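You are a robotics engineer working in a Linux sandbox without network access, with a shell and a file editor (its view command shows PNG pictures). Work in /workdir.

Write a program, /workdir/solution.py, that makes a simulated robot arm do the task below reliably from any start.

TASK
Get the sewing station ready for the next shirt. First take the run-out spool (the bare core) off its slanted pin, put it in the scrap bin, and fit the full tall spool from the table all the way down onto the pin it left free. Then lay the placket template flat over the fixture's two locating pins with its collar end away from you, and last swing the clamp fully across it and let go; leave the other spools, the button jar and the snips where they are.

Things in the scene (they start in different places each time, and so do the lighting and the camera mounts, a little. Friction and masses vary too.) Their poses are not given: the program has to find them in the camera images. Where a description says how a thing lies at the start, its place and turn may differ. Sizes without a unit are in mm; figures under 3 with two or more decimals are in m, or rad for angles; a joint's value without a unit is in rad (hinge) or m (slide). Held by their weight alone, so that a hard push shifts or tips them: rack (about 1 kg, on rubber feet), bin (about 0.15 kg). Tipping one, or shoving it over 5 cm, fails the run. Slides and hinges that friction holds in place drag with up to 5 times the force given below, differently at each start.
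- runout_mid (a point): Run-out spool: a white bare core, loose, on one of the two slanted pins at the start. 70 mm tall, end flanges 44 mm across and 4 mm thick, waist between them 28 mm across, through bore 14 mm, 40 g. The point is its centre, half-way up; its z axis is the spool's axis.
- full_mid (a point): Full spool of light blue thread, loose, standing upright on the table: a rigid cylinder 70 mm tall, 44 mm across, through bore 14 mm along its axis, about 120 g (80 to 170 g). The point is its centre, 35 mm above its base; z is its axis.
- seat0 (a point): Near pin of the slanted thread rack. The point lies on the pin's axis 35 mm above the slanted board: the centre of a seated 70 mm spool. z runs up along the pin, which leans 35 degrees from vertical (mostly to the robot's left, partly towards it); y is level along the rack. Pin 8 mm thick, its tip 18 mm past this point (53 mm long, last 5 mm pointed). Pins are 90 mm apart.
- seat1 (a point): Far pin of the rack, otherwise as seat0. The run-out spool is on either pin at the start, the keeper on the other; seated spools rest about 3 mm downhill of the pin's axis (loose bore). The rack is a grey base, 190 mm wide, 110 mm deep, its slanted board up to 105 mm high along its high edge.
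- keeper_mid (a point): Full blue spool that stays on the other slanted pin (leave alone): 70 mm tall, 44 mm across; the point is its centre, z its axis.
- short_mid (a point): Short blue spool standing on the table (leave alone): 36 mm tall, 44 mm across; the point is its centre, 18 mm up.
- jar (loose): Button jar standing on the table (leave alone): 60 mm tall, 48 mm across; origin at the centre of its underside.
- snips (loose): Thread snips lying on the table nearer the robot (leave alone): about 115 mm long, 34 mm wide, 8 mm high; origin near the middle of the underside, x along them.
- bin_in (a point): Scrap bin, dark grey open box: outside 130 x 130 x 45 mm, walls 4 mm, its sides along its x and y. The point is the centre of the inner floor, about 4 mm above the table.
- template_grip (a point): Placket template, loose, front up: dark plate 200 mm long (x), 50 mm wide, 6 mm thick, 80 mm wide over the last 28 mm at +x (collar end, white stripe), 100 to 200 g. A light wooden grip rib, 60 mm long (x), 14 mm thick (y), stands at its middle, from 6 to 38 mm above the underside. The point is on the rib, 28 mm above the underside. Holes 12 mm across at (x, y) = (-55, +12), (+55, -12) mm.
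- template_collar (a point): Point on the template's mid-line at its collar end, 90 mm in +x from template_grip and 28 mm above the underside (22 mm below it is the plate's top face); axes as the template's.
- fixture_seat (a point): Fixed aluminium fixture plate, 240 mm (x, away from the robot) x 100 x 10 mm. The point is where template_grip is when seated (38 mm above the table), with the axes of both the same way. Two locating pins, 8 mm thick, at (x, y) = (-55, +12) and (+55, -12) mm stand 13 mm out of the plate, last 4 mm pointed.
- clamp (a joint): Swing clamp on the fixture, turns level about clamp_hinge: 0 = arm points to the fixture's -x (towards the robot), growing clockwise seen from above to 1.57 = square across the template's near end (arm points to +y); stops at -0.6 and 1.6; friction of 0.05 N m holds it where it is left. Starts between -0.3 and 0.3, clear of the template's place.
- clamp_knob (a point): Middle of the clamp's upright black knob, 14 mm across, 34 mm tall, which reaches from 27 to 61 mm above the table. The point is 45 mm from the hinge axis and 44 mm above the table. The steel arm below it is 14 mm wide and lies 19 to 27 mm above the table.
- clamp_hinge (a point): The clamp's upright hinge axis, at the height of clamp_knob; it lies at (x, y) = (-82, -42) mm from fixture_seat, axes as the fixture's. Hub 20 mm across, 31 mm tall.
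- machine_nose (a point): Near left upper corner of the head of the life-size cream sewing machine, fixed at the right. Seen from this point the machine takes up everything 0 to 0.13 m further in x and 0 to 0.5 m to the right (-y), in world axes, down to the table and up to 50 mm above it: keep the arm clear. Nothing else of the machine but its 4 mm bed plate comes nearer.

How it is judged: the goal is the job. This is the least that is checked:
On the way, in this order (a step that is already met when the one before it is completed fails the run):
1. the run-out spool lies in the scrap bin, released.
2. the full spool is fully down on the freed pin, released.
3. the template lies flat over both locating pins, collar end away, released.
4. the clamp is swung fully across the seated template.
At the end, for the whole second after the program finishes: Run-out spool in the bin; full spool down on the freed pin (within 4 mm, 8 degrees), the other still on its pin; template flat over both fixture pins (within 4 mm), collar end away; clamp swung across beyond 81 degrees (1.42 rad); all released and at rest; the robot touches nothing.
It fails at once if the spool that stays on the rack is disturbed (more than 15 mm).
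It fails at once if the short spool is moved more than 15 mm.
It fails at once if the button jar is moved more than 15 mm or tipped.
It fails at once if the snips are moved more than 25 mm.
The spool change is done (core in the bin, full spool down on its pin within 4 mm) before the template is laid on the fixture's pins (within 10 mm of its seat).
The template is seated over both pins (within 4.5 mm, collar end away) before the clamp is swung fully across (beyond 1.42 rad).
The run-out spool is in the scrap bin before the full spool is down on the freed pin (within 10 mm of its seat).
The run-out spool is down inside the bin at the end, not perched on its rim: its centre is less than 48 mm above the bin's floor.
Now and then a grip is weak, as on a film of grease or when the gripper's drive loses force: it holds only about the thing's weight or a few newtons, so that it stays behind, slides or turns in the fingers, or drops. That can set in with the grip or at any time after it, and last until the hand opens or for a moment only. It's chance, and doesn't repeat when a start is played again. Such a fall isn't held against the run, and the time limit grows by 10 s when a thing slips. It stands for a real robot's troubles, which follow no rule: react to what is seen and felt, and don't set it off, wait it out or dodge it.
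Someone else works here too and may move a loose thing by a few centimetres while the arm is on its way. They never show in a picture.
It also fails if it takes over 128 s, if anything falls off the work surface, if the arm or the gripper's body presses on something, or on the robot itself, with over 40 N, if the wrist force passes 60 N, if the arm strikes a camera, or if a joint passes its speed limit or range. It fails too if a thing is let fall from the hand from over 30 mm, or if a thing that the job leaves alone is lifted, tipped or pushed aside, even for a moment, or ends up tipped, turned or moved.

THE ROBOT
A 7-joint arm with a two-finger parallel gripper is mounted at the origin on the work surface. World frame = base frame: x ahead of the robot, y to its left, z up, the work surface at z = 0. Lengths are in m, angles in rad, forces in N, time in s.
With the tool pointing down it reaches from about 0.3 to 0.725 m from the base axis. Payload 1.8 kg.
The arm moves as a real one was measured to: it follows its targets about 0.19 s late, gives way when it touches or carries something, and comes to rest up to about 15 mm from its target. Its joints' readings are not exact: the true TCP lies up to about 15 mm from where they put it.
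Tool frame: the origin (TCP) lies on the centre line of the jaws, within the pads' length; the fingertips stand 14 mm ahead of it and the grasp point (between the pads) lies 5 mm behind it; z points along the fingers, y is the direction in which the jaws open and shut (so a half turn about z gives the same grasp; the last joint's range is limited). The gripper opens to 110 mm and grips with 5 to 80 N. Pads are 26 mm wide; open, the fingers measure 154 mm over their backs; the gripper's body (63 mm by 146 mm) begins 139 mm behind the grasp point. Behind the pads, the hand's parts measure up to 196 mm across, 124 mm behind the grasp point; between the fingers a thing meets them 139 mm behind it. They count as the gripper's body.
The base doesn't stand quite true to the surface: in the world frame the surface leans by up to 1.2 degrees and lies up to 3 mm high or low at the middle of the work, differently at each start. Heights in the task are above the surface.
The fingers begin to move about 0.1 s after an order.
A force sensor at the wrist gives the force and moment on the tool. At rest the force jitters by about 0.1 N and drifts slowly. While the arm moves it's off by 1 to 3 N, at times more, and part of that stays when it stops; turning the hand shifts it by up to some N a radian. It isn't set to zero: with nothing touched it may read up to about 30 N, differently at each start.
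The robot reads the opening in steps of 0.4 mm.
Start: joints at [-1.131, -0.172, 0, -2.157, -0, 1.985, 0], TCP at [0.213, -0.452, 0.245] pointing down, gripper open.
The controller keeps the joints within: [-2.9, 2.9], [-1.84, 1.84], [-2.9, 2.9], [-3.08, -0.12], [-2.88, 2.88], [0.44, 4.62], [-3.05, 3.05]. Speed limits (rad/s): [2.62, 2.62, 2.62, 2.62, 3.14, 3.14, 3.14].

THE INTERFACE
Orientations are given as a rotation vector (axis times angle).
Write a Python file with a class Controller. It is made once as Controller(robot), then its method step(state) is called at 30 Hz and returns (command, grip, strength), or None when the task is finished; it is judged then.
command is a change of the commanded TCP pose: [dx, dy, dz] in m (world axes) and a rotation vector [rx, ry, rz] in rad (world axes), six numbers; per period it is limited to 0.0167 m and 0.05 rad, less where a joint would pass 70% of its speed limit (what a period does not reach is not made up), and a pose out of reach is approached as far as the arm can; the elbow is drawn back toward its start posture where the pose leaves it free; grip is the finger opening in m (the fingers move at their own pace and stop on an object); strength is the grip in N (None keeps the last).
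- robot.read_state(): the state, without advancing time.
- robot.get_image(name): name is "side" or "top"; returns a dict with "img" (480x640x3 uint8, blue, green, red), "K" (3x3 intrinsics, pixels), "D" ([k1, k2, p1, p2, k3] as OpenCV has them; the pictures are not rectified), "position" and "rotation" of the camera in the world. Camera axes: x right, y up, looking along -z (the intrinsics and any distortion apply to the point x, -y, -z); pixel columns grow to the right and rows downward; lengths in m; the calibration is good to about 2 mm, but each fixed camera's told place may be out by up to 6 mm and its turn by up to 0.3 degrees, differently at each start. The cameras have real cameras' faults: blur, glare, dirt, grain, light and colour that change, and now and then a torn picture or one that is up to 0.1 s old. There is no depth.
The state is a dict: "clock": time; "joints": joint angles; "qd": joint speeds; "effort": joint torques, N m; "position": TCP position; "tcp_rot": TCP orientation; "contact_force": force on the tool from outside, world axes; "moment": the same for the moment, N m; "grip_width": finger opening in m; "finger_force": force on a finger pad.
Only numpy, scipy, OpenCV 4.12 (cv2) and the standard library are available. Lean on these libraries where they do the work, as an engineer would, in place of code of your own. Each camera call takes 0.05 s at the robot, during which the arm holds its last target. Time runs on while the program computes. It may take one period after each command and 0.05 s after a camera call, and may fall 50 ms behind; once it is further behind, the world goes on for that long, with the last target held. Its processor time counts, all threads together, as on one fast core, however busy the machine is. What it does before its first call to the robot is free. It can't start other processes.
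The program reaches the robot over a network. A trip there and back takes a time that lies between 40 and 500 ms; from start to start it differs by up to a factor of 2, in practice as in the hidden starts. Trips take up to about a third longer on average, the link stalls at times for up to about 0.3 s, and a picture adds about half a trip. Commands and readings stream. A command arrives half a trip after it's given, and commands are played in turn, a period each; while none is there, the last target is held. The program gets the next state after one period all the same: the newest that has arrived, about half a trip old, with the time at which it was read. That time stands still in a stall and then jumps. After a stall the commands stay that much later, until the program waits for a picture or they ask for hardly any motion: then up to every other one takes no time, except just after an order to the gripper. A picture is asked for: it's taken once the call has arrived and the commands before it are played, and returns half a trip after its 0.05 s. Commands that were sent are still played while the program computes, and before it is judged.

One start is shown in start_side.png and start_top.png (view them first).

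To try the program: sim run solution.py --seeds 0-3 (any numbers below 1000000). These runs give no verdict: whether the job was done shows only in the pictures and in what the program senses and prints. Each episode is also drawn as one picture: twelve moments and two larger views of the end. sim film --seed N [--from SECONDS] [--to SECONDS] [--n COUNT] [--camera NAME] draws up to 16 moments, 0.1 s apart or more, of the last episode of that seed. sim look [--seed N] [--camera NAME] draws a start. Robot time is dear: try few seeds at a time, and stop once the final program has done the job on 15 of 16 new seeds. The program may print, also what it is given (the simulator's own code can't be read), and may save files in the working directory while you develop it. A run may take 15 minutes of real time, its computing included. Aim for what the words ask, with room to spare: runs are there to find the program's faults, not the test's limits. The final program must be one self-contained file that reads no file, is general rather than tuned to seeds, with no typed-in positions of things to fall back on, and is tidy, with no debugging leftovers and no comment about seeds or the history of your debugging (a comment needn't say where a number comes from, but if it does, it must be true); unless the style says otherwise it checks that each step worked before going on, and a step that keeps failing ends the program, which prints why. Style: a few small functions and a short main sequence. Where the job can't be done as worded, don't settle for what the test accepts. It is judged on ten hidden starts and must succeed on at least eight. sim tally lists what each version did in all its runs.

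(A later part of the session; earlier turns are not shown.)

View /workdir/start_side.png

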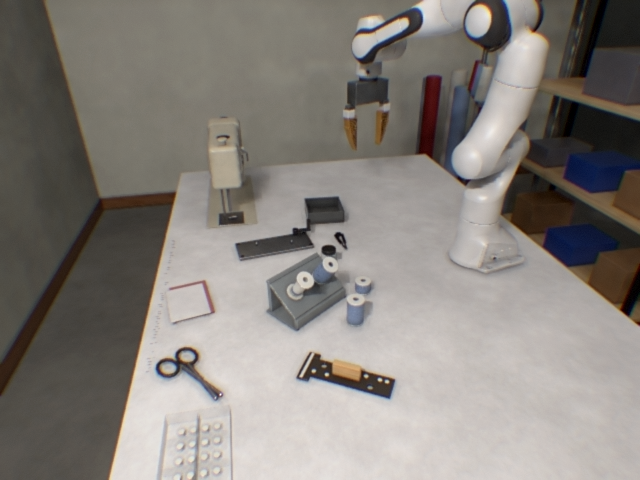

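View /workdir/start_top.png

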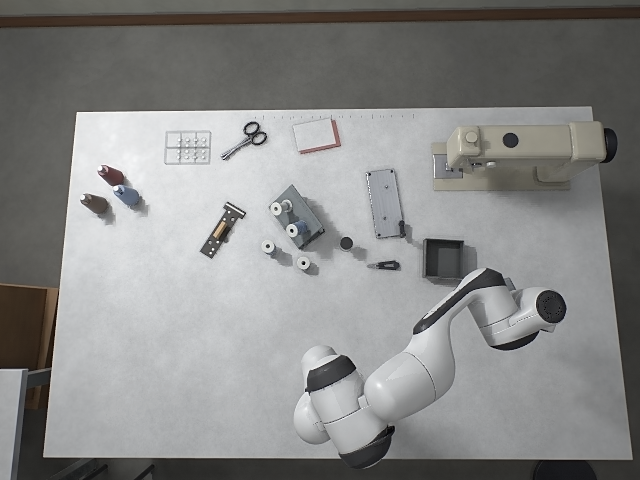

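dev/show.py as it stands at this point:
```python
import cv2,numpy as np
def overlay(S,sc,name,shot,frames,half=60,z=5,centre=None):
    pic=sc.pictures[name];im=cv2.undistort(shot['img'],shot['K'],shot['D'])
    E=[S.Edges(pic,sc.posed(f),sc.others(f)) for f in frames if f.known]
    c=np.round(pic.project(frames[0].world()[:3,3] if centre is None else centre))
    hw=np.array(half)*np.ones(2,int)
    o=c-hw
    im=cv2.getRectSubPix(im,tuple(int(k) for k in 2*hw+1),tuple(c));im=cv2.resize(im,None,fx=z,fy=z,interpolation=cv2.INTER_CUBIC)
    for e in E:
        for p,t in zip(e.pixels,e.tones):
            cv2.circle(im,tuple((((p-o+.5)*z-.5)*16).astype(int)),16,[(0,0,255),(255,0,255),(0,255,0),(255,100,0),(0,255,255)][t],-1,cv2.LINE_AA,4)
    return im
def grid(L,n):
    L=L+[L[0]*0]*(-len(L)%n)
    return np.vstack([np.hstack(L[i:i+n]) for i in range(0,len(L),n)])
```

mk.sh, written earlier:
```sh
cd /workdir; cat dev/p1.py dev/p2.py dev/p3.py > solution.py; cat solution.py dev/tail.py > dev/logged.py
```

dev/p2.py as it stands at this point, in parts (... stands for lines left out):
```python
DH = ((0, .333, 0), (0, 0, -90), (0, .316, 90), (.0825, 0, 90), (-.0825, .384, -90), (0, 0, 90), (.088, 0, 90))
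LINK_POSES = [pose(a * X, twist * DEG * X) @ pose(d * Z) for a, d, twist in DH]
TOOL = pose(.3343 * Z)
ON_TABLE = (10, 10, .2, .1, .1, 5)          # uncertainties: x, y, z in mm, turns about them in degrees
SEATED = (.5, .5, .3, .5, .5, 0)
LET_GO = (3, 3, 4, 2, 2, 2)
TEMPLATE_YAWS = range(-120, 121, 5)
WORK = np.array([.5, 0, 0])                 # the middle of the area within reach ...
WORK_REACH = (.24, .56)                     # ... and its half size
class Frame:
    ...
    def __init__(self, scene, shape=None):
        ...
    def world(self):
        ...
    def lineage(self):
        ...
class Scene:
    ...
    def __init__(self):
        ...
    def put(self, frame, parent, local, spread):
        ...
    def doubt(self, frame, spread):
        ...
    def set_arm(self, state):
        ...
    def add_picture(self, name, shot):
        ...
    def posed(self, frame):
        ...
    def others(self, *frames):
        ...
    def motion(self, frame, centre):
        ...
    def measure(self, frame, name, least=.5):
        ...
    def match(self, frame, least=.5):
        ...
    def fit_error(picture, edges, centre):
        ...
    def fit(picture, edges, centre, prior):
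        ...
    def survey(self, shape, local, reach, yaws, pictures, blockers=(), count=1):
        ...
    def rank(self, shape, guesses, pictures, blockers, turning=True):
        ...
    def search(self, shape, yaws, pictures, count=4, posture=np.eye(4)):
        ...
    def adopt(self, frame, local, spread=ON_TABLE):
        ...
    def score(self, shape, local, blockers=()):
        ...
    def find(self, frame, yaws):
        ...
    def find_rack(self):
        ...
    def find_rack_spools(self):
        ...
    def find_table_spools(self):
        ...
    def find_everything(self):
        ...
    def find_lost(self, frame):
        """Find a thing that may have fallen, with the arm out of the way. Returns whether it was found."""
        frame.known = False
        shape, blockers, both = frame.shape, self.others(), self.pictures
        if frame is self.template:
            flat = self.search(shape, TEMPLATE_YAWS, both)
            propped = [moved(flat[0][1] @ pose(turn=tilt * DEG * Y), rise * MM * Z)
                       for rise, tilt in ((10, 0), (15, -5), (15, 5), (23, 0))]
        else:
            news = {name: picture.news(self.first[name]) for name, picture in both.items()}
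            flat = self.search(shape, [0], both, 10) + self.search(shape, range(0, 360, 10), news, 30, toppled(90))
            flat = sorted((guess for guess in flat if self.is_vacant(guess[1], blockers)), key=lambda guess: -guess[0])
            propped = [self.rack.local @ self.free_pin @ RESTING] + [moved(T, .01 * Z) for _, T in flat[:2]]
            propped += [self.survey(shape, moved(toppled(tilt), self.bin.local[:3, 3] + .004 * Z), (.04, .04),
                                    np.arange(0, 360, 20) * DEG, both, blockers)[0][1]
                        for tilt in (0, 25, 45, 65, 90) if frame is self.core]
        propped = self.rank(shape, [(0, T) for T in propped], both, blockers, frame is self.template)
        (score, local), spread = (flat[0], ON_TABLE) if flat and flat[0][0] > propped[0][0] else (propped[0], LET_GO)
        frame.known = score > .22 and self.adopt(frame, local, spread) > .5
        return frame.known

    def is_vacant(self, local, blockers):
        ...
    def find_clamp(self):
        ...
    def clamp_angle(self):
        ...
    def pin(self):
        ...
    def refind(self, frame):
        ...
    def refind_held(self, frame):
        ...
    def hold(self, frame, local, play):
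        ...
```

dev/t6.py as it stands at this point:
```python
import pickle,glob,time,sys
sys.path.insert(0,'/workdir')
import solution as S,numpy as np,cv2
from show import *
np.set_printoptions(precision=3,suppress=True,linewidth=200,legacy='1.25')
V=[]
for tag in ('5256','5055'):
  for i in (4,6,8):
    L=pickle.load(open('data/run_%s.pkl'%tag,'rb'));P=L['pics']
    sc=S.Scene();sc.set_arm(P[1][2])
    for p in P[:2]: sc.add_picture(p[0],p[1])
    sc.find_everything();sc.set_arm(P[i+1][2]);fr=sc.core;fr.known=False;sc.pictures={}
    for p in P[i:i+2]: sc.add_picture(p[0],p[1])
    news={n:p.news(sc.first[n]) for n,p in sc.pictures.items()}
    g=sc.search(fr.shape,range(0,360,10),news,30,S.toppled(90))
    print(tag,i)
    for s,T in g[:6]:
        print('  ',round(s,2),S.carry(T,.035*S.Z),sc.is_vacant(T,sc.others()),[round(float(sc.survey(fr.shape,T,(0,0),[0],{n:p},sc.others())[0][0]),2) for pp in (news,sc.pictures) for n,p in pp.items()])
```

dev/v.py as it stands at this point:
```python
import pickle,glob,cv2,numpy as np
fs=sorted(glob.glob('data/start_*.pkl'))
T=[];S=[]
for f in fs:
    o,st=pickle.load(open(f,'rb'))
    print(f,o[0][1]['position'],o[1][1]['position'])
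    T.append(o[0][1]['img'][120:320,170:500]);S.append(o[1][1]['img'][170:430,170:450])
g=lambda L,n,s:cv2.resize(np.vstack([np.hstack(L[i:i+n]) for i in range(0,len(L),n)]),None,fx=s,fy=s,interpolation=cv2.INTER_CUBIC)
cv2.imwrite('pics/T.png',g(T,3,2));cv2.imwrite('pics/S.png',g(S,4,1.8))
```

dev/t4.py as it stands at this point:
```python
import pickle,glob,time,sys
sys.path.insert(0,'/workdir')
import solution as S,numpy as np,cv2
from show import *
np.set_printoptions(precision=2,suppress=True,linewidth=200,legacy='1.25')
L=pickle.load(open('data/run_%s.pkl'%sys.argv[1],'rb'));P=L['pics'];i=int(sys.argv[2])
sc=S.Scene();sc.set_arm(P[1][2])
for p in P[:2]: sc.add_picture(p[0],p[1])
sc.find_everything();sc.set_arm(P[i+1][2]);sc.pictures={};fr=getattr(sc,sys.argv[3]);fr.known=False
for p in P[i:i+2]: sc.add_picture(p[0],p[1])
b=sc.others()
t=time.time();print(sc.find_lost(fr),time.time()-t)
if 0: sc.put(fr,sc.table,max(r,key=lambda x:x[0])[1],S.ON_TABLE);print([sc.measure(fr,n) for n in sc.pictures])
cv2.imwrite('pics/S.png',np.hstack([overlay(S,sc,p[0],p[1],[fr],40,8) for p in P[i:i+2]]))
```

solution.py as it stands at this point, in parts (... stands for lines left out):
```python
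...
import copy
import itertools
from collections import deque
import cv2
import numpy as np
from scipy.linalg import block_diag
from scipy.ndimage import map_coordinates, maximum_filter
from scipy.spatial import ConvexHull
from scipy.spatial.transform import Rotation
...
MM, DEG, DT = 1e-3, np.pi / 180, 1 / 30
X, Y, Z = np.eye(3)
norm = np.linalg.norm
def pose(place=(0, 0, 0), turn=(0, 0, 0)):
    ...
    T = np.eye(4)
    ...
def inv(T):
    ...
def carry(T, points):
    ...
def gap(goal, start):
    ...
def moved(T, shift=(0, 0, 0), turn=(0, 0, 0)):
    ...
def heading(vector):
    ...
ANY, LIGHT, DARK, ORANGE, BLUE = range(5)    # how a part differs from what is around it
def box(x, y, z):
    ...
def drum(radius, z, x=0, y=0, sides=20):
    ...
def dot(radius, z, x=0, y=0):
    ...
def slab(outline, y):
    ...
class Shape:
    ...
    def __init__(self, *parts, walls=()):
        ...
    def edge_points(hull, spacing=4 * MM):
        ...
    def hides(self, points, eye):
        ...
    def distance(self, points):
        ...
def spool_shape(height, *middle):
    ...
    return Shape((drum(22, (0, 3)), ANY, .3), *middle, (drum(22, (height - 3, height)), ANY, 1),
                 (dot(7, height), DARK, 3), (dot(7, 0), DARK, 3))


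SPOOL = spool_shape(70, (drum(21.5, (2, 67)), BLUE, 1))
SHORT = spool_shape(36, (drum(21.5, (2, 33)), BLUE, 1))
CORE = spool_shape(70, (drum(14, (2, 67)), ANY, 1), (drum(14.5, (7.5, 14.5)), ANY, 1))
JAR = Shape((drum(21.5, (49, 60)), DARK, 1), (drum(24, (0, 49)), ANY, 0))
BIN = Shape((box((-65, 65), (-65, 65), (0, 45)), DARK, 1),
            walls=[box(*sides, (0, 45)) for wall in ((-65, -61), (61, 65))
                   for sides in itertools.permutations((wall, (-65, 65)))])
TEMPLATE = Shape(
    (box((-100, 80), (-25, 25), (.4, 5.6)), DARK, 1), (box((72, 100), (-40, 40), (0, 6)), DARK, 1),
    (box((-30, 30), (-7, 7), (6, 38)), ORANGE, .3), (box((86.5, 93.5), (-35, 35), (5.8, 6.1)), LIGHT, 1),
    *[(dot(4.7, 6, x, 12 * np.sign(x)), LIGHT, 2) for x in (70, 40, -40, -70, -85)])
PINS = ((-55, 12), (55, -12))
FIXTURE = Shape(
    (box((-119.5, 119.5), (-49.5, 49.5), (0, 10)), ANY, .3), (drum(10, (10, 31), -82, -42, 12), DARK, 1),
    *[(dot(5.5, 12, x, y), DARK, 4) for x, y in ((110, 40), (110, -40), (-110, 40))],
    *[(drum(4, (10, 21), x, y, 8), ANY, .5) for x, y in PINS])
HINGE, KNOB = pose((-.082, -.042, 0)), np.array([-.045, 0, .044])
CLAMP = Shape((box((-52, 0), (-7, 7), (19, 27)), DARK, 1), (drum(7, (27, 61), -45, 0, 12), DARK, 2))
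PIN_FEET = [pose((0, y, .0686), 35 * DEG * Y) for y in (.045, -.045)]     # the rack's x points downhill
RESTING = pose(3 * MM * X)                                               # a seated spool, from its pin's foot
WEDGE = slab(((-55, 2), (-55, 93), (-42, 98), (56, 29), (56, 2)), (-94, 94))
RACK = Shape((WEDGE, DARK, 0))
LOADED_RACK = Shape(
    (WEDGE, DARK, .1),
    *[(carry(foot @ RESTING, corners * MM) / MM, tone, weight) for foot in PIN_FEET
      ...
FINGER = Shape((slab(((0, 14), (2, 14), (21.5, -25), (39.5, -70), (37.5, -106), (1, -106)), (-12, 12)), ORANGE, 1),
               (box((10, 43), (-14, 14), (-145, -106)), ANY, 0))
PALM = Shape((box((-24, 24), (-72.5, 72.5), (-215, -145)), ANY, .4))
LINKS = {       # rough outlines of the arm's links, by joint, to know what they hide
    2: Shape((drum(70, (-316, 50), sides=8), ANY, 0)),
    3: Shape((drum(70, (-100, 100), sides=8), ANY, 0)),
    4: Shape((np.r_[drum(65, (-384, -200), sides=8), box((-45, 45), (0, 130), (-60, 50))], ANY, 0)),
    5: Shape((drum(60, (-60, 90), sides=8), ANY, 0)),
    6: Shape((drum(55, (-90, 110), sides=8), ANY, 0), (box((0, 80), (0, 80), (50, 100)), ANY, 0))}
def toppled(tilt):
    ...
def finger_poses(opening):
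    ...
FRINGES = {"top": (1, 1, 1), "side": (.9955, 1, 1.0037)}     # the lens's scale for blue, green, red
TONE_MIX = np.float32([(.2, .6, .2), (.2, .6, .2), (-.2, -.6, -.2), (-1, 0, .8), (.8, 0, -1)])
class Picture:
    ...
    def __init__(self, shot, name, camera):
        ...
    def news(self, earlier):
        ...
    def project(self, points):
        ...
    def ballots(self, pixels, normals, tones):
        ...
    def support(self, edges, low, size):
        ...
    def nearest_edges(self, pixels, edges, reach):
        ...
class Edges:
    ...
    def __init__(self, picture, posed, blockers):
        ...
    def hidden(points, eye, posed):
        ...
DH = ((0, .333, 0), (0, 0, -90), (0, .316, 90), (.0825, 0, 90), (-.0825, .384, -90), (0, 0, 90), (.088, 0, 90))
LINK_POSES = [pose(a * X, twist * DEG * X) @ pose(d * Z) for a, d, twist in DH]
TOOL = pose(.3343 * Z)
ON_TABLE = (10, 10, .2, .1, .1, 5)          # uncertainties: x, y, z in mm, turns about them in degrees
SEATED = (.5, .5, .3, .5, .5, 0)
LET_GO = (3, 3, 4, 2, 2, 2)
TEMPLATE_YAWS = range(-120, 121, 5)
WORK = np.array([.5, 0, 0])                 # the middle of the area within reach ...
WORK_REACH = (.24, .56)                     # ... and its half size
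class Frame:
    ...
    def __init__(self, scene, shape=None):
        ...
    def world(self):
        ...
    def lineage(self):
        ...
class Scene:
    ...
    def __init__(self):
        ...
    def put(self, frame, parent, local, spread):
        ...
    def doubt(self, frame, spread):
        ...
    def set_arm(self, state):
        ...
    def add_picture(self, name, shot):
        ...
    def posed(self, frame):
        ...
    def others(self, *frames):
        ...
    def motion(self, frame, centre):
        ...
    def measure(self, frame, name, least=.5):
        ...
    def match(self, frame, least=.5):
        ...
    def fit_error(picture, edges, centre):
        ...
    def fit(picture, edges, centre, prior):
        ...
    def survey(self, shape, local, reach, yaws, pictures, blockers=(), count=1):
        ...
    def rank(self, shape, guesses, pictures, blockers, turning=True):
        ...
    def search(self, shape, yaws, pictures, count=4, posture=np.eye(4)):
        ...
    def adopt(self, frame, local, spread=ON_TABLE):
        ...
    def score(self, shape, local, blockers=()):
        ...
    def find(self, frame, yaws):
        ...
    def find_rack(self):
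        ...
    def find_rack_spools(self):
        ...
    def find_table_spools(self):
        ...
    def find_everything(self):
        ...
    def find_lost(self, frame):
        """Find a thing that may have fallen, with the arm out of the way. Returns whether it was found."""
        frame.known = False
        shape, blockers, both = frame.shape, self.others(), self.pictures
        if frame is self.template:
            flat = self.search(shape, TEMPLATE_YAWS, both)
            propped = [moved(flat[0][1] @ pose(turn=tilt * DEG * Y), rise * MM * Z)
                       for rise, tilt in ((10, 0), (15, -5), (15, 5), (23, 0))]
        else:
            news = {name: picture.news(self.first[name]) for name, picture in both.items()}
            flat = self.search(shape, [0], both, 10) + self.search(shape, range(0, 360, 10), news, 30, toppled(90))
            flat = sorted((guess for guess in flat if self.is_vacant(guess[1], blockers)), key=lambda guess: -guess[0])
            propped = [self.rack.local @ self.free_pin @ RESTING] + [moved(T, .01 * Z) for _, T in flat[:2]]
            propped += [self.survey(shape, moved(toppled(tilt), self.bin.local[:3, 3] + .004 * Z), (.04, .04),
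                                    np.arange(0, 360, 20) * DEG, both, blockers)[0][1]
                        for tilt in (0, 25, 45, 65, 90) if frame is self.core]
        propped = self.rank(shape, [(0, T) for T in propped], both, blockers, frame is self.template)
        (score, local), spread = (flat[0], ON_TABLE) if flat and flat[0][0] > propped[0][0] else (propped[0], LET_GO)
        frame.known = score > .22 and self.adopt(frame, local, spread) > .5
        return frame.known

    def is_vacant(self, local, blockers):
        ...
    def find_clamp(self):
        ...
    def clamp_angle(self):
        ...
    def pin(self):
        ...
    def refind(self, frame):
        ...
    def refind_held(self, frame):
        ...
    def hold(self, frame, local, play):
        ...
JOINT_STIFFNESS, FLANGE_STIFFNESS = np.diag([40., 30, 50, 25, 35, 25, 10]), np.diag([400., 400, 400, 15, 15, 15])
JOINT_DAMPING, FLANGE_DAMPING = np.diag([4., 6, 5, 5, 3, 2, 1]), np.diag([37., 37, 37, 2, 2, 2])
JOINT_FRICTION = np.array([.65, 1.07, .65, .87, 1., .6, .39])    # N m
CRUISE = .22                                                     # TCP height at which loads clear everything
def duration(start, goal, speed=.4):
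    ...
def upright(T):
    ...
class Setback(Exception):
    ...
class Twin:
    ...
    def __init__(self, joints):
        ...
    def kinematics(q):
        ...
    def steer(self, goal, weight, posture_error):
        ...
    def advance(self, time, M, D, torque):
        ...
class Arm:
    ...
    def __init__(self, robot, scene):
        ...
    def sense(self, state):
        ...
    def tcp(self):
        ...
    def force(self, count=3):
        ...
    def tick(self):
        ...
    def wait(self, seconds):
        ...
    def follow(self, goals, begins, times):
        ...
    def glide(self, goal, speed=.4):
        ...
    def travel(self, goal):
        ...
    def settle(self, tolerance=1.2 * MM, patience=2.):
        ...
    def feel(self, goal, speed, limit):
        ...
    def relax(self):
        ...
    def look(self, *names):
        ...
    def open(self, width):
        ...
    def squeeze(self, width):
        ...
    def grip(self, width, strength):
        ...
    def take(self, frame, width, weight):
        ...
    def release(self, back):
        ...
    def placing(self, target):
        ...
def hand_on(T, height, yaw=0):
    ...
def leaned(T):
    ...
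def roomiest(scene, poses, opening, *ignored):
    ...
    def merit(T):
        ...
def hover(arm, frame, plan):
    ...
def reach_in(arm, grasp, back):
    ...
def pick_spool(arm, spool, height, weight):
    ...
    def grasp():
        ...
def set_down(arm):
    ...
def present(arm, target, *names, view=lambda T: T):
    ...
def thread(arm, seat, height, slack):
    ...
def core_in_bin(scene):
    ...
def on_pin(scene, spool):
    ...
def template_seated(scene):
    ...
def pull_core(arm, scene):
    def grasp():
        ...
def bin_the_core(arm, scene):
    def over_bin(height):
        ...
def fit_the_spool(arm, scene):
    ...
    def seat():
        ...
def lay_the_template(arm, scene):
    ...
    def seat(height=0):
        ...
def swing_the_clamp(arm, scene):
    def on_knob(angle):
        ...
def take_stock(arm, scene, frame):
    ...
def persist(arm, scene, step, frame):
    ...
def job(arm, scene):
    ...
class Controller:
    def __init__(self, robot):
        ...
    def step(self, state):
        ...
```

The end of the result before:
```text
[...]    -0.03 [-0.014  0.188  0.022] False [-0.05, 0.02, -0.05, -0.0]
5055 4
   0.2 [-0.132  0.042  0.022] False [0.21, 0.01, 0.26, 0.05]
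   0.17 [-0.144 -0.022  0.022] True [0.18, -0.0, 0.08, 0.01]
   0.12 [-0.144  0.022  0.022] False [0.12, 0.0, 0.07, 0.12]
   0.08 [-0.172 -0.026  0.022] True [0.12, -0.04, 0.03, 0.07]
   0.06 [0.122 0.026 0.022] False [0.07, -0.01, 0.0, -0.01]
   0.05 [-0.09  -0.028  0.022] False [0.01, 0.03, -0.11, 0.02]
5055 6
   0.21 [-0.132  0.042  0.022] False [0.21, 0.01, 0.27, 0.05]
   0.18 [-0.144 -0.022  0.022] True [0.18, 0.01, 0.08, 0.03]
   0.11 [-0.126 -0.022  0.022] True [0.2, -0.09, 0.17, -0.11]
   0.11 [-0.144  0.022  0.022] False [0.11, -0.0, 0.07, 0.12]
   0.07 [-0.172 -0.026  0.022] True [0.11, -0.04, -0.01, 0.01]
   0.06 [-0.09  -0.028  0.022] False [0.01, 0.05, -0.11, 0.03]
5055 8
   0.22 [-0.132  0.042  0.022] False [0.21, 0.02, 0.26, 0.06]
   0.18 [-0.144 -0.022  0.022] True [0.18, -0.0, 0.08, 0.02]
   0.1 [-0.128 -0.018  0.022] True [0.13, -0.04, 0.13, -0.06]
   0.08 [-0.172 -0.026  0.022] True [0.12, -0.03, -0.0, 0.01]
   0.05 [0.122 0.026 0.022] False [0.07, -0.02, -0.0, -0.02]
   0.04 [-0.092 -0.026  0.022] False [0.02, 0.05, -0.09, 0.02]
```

```bash
cd /workdir && export OMP_NUM_THREADS=1 && python3 - <<'E'
s=open('dev/p2.py').read()
old="""            flat = self.search(shape, [0], both, 10) + self.search(shape, range(0, 360, 10), news, 30, toppled(90))
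"""
new="""            lying = self.search(shape, range(0, 360, 10), news, 30, toppled(90))    # has faint edges, hence a bonus
            flat = self.search(shape, [0], both, 10) + [(score + .1, local) for score, local in lying]
"""
assert old in s
open('dev/p2.py','w').write(s.replace(old,new))
E
sh dev/mk.sh; for t in 5256 5055; do for i in 4 6 8; do python3 dev/t4.py $t $i core; done; done
(cat dev/logged.py; echo "WHAT='core'"; echo "WHEN=lambda s,a: a.aim[1,3]<-.05"; cat dev/inject.py) > dev/inj_a.py; sim run dev/inj_a.py --seeds 14,20
```

```text
True 1.2017195224761963
False 1.2318551540374756
False 1.1283283233642578
False 1.1310150623321533
False 1.1111791133880615
True 1.2345905303955078
seed 14: ran (85.43 s, 3.57 s of it while the program computed)
  peaks (forces smoothed over 0.04 s; joint_speed as a share of its limit): {'wrist_N': 15.54, 'joint_speed': 0.52}
  printed:
    12.4 INJECT [0.46 0.13 0.22]
    13.4 bin_the_core: it slipped out of the fingers
    40.6 The grip is weak; gripping again.
    83.8 Done.
    tag 5256
seed 20: ran (29.34 s, 7.42 s of it while the program computed)
  peaks (forces smoothed over 0.04 s; joint_speed as a share of its limit): {'wrist_N': 2.99, 'joint_speed': 0.48}; upsets: ['bin was moved 26 mm at 11.9 s']
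  printed:
    10.8 INJECT [0.49 0.06 0.22]
    11.7 bin_the_core: it slipped out of the fingers
    14.6 bin_the_core: the thing cannot be found
    18.2 bin_the_core: the thing cannot be found
    22.0 bin_the_core: the thing cannot be found
    25.7 bin_the_core: the thing cannot be found
    25.7 Stopping: bin_the_core keeps failing.
    tag 1704
seed 14 drawn, picture: /workdir/pics/film_77_14.png
seed 20 drawn, picture: /workdir/pics/film_77_20.png
2 run
```

```bash
cd /workdir && export OMP_NUM_THREADS=1 && python3 - <<'E'
import pickle,cv2,numpy as np
V=[]
for tag in ('5256','1704'):
    L=pickle.load(open('data/run_%s.pkl'%tag,'rb'));P=L['pics']
    a=P[0][1]['img'];b=P[4][1]['img']
    d=np.clip(128+(b.astype(float)-a*b.mean()/a.mean())*1.5,0,255).astype(np.uint8)
    V.append(np.hstack([b,d,P[5][1]['img']]))
cv2.imwrite('pics/D.png',np.vstack(V))
E
sed -i "s/('5256','5055')/('1704',)/" dev/t6.py; python3 dev/t6.py
```

```text
1704 4
   0.33 [ 0.012 -0.502  0.022] False [0.07, 0.26, -0.0, 0.13]
   0.24 [ 0.022 -0.388  0.022] False [0.07, 0.11, 0.01, 0.02]
   0.23 [ 0.012 -0.442  0.022] True [0.12, 0.11, 0.05, -0.03]
   0.22 [ 0.086 -0.122  0.022] False [0.24, -0.12, 0.11, -0.02]
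   0.21 [ 0.076 -0.182  0.022] True [0.17, 0.04, 0.09, -0.1]
   0.21 [-0.05  -0.426  0.022] True [0.1, 0.14, 0.07, 0.04]
1704 6
   0.36 [ 0.012 -0.496  0.022] False [0.12, 0.2, 0.06, 0.05]
   0.32 [ 0.012 -0.438  0.022] True [0.16, 0.16, 0.12, 0.01]
   0.29 [ 0.022 -0.38   0.022] False [0.11, 0.13, 0.04, 0.03]
   0.22 [ 0.08  -0.116  0.022] False [0.3, -0.06, 0.16, -0.01]
   0.22 [-0.056 -0.478  0.022] True [0.12, 0.09, 0.1, 0.03]
   0.21 [-0.048 -0.424  0.022] True [0.12, 0.09, 0.07, 0.01]
1704 8
   0.27 [-0.116 -0.418  0.022] False [0.09, 0.18, 0.03, 0.08]
   0.25 [ 0.082 -0.116  0.022] False [0.31, -0.05, 0.2, -0.01]
   0.22 [ 0.012 -0.442  0.022] True [0.11, 0.11, 0.05, -0.03]
   0.21 [ 0.022 -0.388  0.022] False [0.07, 0.12, 0.01, 0.02]
   0.21 [ 0.01  -0.506  0.022] False [0.05, 0.22, -0.03, 0.1]
   0.21 [ 0.076 -0.182  0.022] True [0.16, 0.05, 0.08, -0.12]
```

View /workdir/pics/D.png

View /workdir/pics/film_77_14.png

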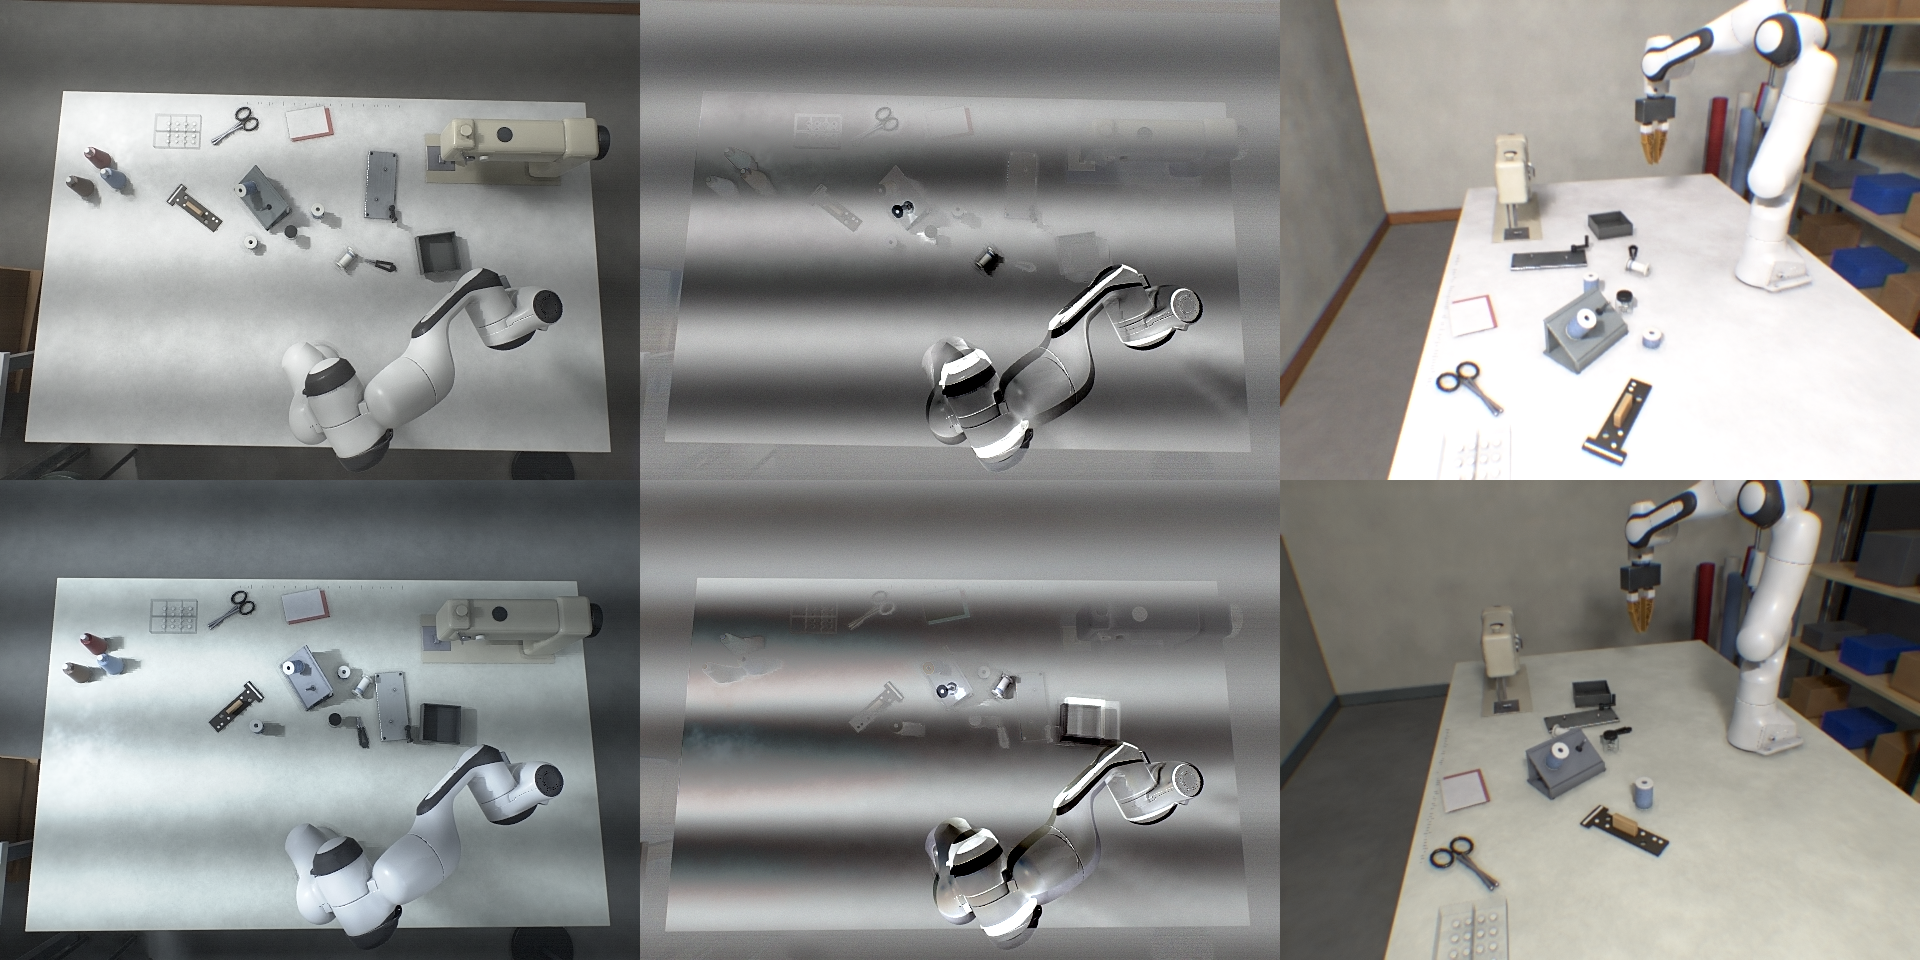

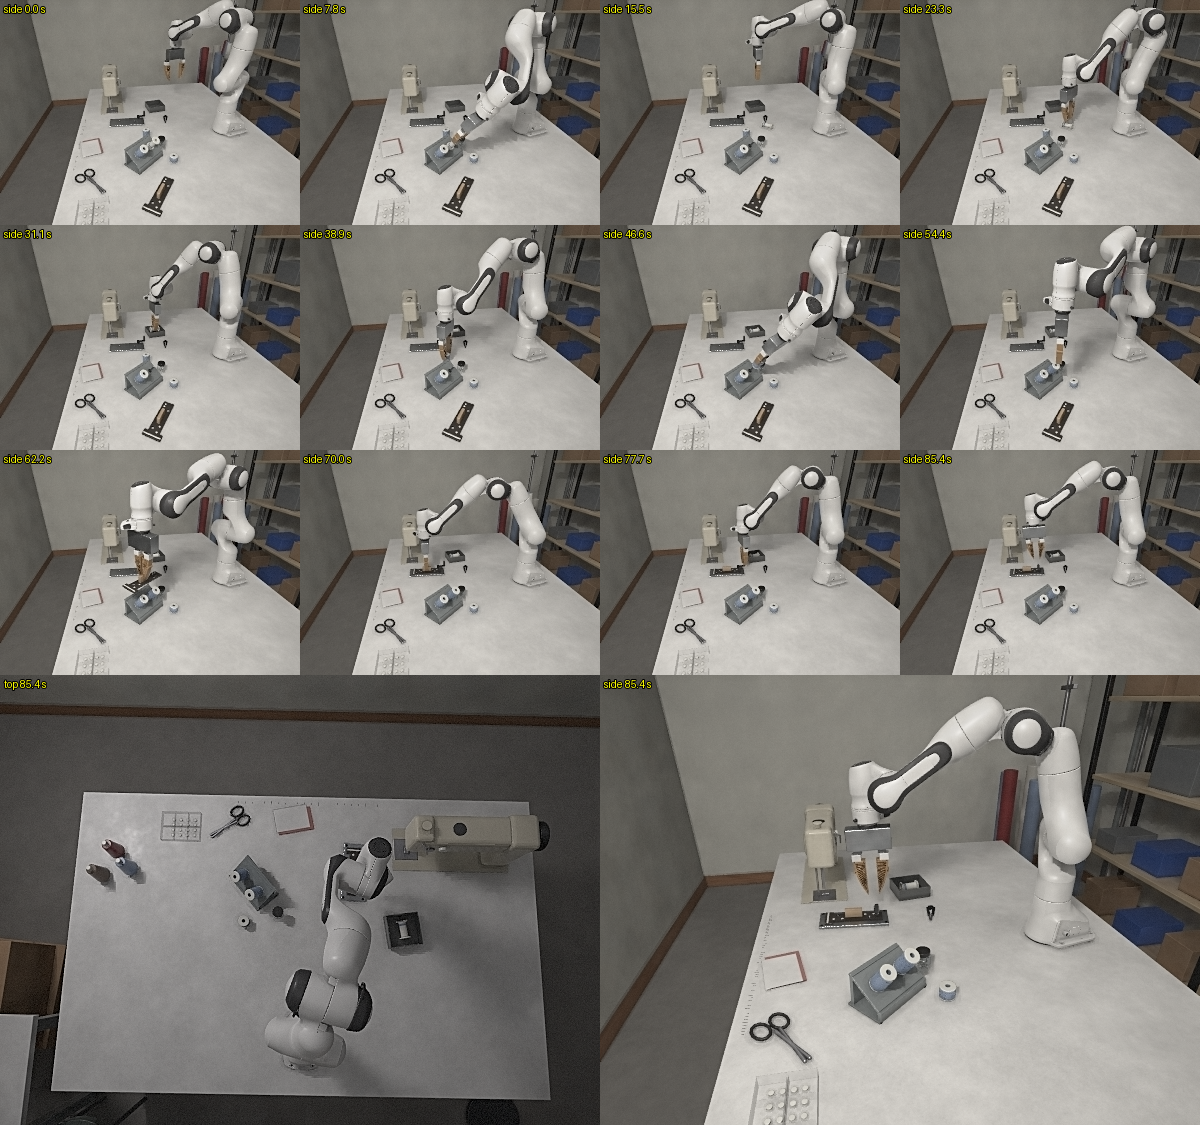

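```bash
cd /workdir && export OMP_NUM_THREADS=1 && cat > dev/t7.py <<'E'
import pickle,glob,time,sys
sys.path.insert(0,'/workdir')
import solution as S,numpy as np,cv2
from show import *
np.set_printoptions(precision=3,suppress=True,linewidth=200,legacy='1.25')
L=pickle.load(open('data/run_1704.pkl','rb'));P=L['pics'];i=6
sc=S.Scene();sc.set_arm(P[1][2])
for p in P[:2]: sc.add_picture(p[0],p[1])
sc.find_everything();sc.set_arm(P[i+1][2]);fr=sc.core;fr.known=False;sc.pictures={}
for p in P[i:i+2]: sc.add_picture(p[0],p[1])
news={n:p.news(sc.first[n]) for n,p in sc.pictures.items()}
g=sc.search(fr.shape,range(0,360,10),news,30,S.toppled(90))
T=g[3][1]
ax=S.carry(sc.table.world()@T,np.outer((.01,.035,.06),S.Z))
print([round(sh.distance(S.carry(S.inv(A),ax)).min(),3) for sh,A in sc.others()])
sc.put(fr,sc.table,T,S.ON_TABLE)
cv2.imwrite('pics/S.png',np.hstack([overlay(S,sc,p[0],p[1],[fr],40,8) for p in P[i:i+2]]))
print([sc.measure(fr,n) for n in sc.pictures])
E
python3 dev/t7.py
```

```text
[0.462, 0.621, 0.545, 0.473, 0.445, 0.391, 0.474, 0.408, 0.263, 0.239, 0.062, 0.173, 0.073, 0.112, 0.139, 0.335, -0.011]
[(0.6528597673254036, 0.8228103566702011), (0.42777235024089233, 0.40355281056780135)]
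```

View /workdir/pics/S.png

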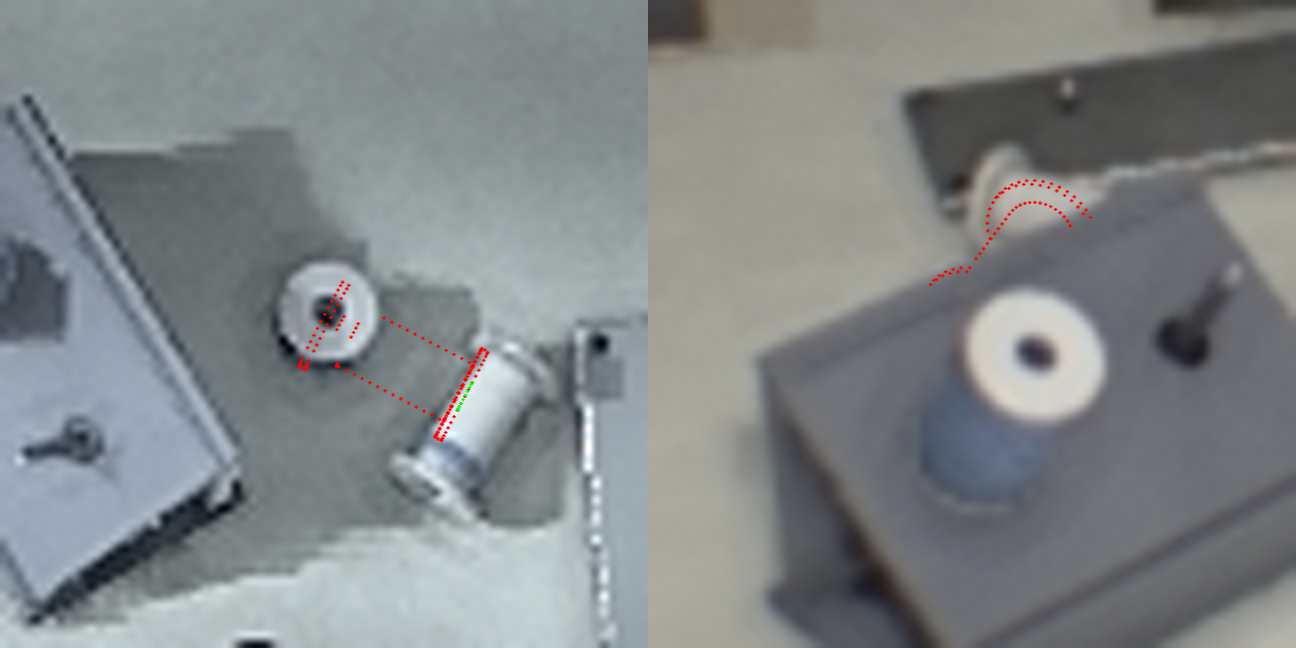

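```bash
cd /workdir && export OMP_NUM_THREADS=1 && cat > dev/t6.py <<'E'
import pickle,glob,time,sys
sys.path.insert(0,'/workdir')
import solution as S,numpy as np,cv2
from solution import *
from show import *
np.set_printoptions(precision=3,suppress=True,linewidth=200,legacy='1.25')
A=Shape((drum(13,(15,66)),LIGHT,1),(drum(22,(0,4)),LIGHT,.3),(drum(22,(66,70)),LIGHT,.3),(drum(14.5,(7.5,14.5)),BLUE,1))
B=Shape((drum(12,(15,66)),LIGHT,1),(drum(22,(0,4)),LIGHT,.3),(drum(22,(66,70)),LIGHT,.3),(drum(14.5,(7.5,14.5)),DARK,.7))
C=Shape((drum(13,(15,66)),LIGHT,1),(drum(22,(0,4)),LIGHT,.3),(drum(22,(66,70)),LIGHT,.3))
V=[]
for tag,i in (('5256',4),('5055',4),('5055',8),('1704',4),('1704',6)):
    L=pickle.load(open('data/run_%s.pkl'%tag,'rb'));P=L['pics']
    sc=S.Scene();sc.set_arm(P[1][2])
    for p in P[:2]: sc.add_picture(p[0],p[1])
    sc.find_everything();sc.set_arm(P[i+1][2]);fr=sc.core;fr.known=False;sc.pictures={}
    for p in P[i:i+2]: sc.add_picture(p[0],p[1])
    sc.refind(sc.bin)
    news={n:p.news(sc.first[n]) for n,p in sc.pictures.items()}
    print(tag,i)
    for sh in (A,B,C):
        g=sc.search(sh,range(0,360,10),news,30,S.toppled(90))
        g=[x for x in g if sc.is_vacant(x[1],sc.others())]
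        print('  ',[(round(s,2),S.carry(T,.035*S.Z)[:2],int(heading(T[:3,2])/DEG)) for s,T in g[:3]])
        if sh is B: best=g[0][1]
    sc.put(fr,sc.table,best,S.ON_TABLE)
    print([sc.measure(fr,n) for n in sc.pictures])
    V.append(np.hstack([overlay(S,sc,p[0],p[1],[fr],30,5) for p in P[i:i+2]]))
cv2.imwrite('pics/S.png',np.vstack(V))
E
python3 dev/t6.py
```

```text
5256 4
   [(0.38, array([-0.142, -0.08 ]), 138), (0.05, array([-0.18, -0.53]), 112), (0.05, array([-0.194, -0.508]), 132)]
   [(0.53, array([-0.15 , -0.072]), -48), (0.07, array([-0.18 , -0.526]), 134), (-0.02, array([-0.08 ,  0.136]), 24)]
   [(0.43, array([-0.15 , -0.074]), -40), (0.19, array([-0.058,  0.168]), -76), (0.16, array([-0.196, -0.512]), 126)]
[(0.4555321366372161, 1.0), (0.43443694259123933, 1.0)]
5055 4
   [(0.24, array([-0.13 ,  0.002]), -160), (-0.01, array([-0.08 , -0.004]), -2), (-0.06, array([-0.228, -0.526]), 25)]
   [(0.29, array([-0.128,  0.002]), -174), (-0.0, array([-0.084, -0.008]), -59), (-0.02, array([-0.194, -0.526]), -30)]
   [(0.45, array([-0.144, -0.002]), 16), (-0.06, array([-0.194, -0.524]), -38), (-0.06, array([-0.192, -0.558]), 67)]
[(0.5766228745386595, 1.0), (0.4126416226912166, 0.6214877277845253)]
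5055 8
   [(0.23, array([-0.13 ,  0.002]), -160), (-0.02, array([-0.078, -0.002]), 4), (-0.07, array([-0.192, -0.522]), -36)]
   [(0.25, array([-0.13 ,  0.002]), -160), (-0.0, array([-0.084, -0.008]), -57), (-0.06, array([-0.216, -0.546]), -80)]
   [(0.42, array([-0.144, -0.002]), 16), (-0.06, array([-0.19 , -0.558]), 65), (-0.07, array([-0.198, -0.522]), -44)]
[(0.5780257632781898, 1.0), (0.5513970018544065, 0.7134973041356757)]
1704 4
   [(0.45, array([ 0.056, -0.154]), -40), (0.39, array([ 0.036, -0.142]), -32), (0.33, array([-0.002, -0.4  ]), -94)]
   [(0.48, array([ 0.054, -0.154]), 144), (0.33, array([-0.11, -0.39]), -100), (0.29, array([-0.002, -0.4  ]), -92)]
   [(0.65, array([-0.006, -0.46 ]), 85), (0.62, array([ 0.054, -0.154]), 144), (0.58, array([-0.006, -0.476]), -102)]
[(0.5905118479022045, 1.0), (0.6379948921881414, 0.30700451189185396)]
1704 6
   [(0.47, array([ 0.056, -0.154]), -40), (0.4, array([ 0.036, -0.142]), -32), (0.35, array([ 0. , -0.4]), -94)]
   [(0.49, array([ 0.054, -0.154]), 144), (0.36, array([-0.002, -0.4  ]), -88), (0.33, array([-0.112, -0.388]), -100)]
   [(0.72, array([-0.006, -0.464]), 85), (0.69, array([-0.006, -0.478]), -102), (0.65, array([ 0.054, -0.152]), 146)]
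[(0.6006214204990467, 1.0), (0.6386825265135497, 0.30700633904471125)]
```

View /workdir/pics/S.png

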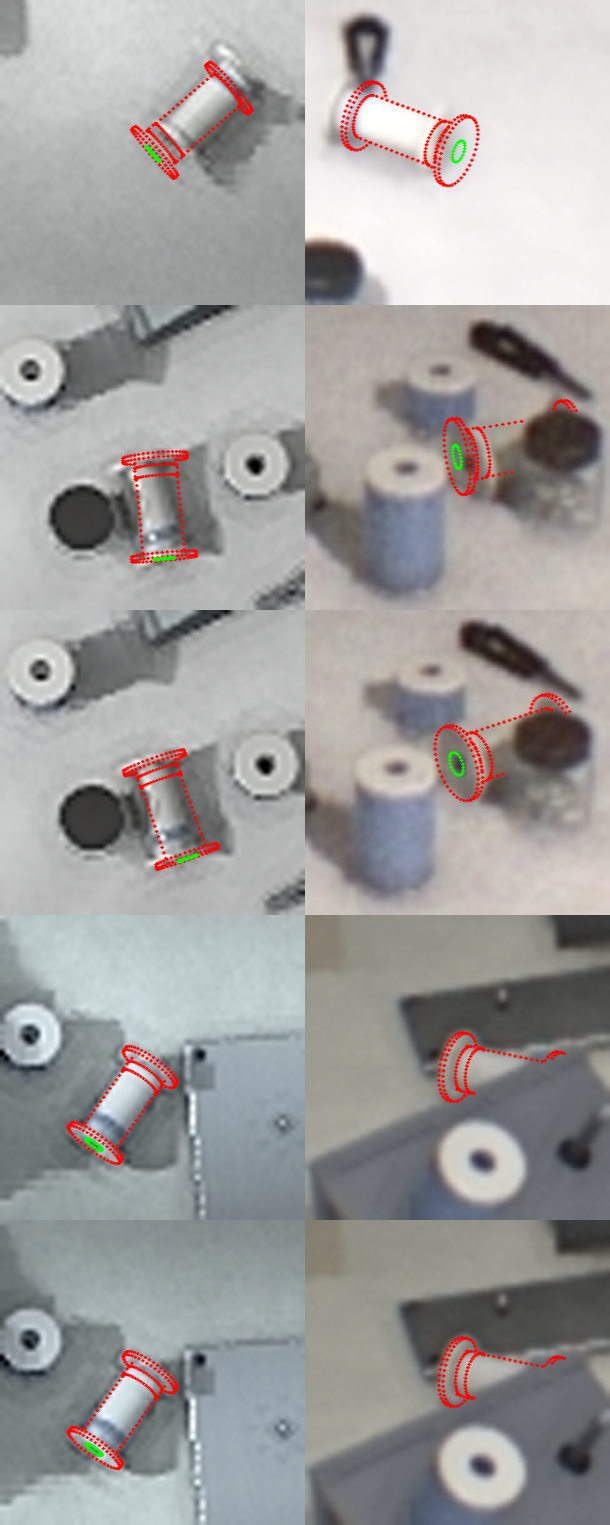

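```bash
cd /workdir && export OMP_NUM_THREADS=1 && python3 - <<'E'
s=open('dev/p1.py').read()
old="JAR = Shape("
new="""LYING_CORE = Shape((drum(13, (15, 66)), LIGHT, 1), (drum(14.5, (7.5, 14.5)), BLUE, 1),     # its waist stands out most
                   *[(drum(22, z), LIGHT, .3) for z in ((0, 4), (66, 70))])
JAR = Shape("""
open('dev/p1.py','w').write(s.replace(old,new,1))
s=open('dev/p2.py').read()
old=s[s.index("            lying = self.search(shape"):s.index("            flat = sorted((guess")]
s=s.replace(old,"            flat = self.search(shape, [0], both, 10) + self.search(lying, range(0, 360, 10), news, 30, toppled(90))\n")
s=s.replace("""        shape, blockers, both = frame.shape, self.others(), self.pictures
""","""        blockers, both = self.others(), self.pictures
        shape, lying = (CORE, LYING_CORE) if frame is self.core else (frame.shape, frame.shape)
""")
s=s.replace("""        frame.known = score > .22 and""","""        frame.shape = lying if local[2, 2] < .3 else shape
        frame.known = score > .22 and""")
open('dev/p2.py','w').write(s)
s=open('dev/t4.py').read()
s=s.replace("b=sc.others()","sc.refind(sc.bin)").replace("time.time()-t)","time.time()-t,S.carry(fr.local,.035*S.Z),sc.match(fr),sc.refind(fr),S.carry(fr.local,.035*S.Z))")
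open('dev/t4.py','w').write(s)
E
sh dev/mk.sh; awk 'length>120' solution.py; python3 dev/t4.py 5256 4 core; for t in 1704 5055; do for i in 4 6 8; do python3 dev/t4.py $t $i core; done; done
```

```text
False 0.9753360748291016 [-0.14 -0.08  0.02] 0.49423547494737574 False [-0.14 -0.08  0.02]
True 0.9582321643829346 [ 0.06 -0.15  0.02] 0.5504470364123606 True [ 0.06 -0.15  0.02]
True 0.9483730792999268 [ 0.06 -0.15  0.02] 0.5575049419400933 True [ 0.06 -0.15  0.02]
True 0.9593119621276855 [ 0.06 -0.15  0.02] 0.5403809340656635 True [ 0.06 -0.15  0.02]
False 0.960594654083252 [-0.13  0.    0.02] 0.34450867062253665 False [-0.13  0.    0.02]
False 0.9695513248443604 [-0.13  0.    0.02] 0.3458067688841612 False [-0.13  0.    0.02]
False 0.9918160438537598 [-0.13  0.    0.02] 0.3270399983616814 False [-0.13  0.    0.02]
```

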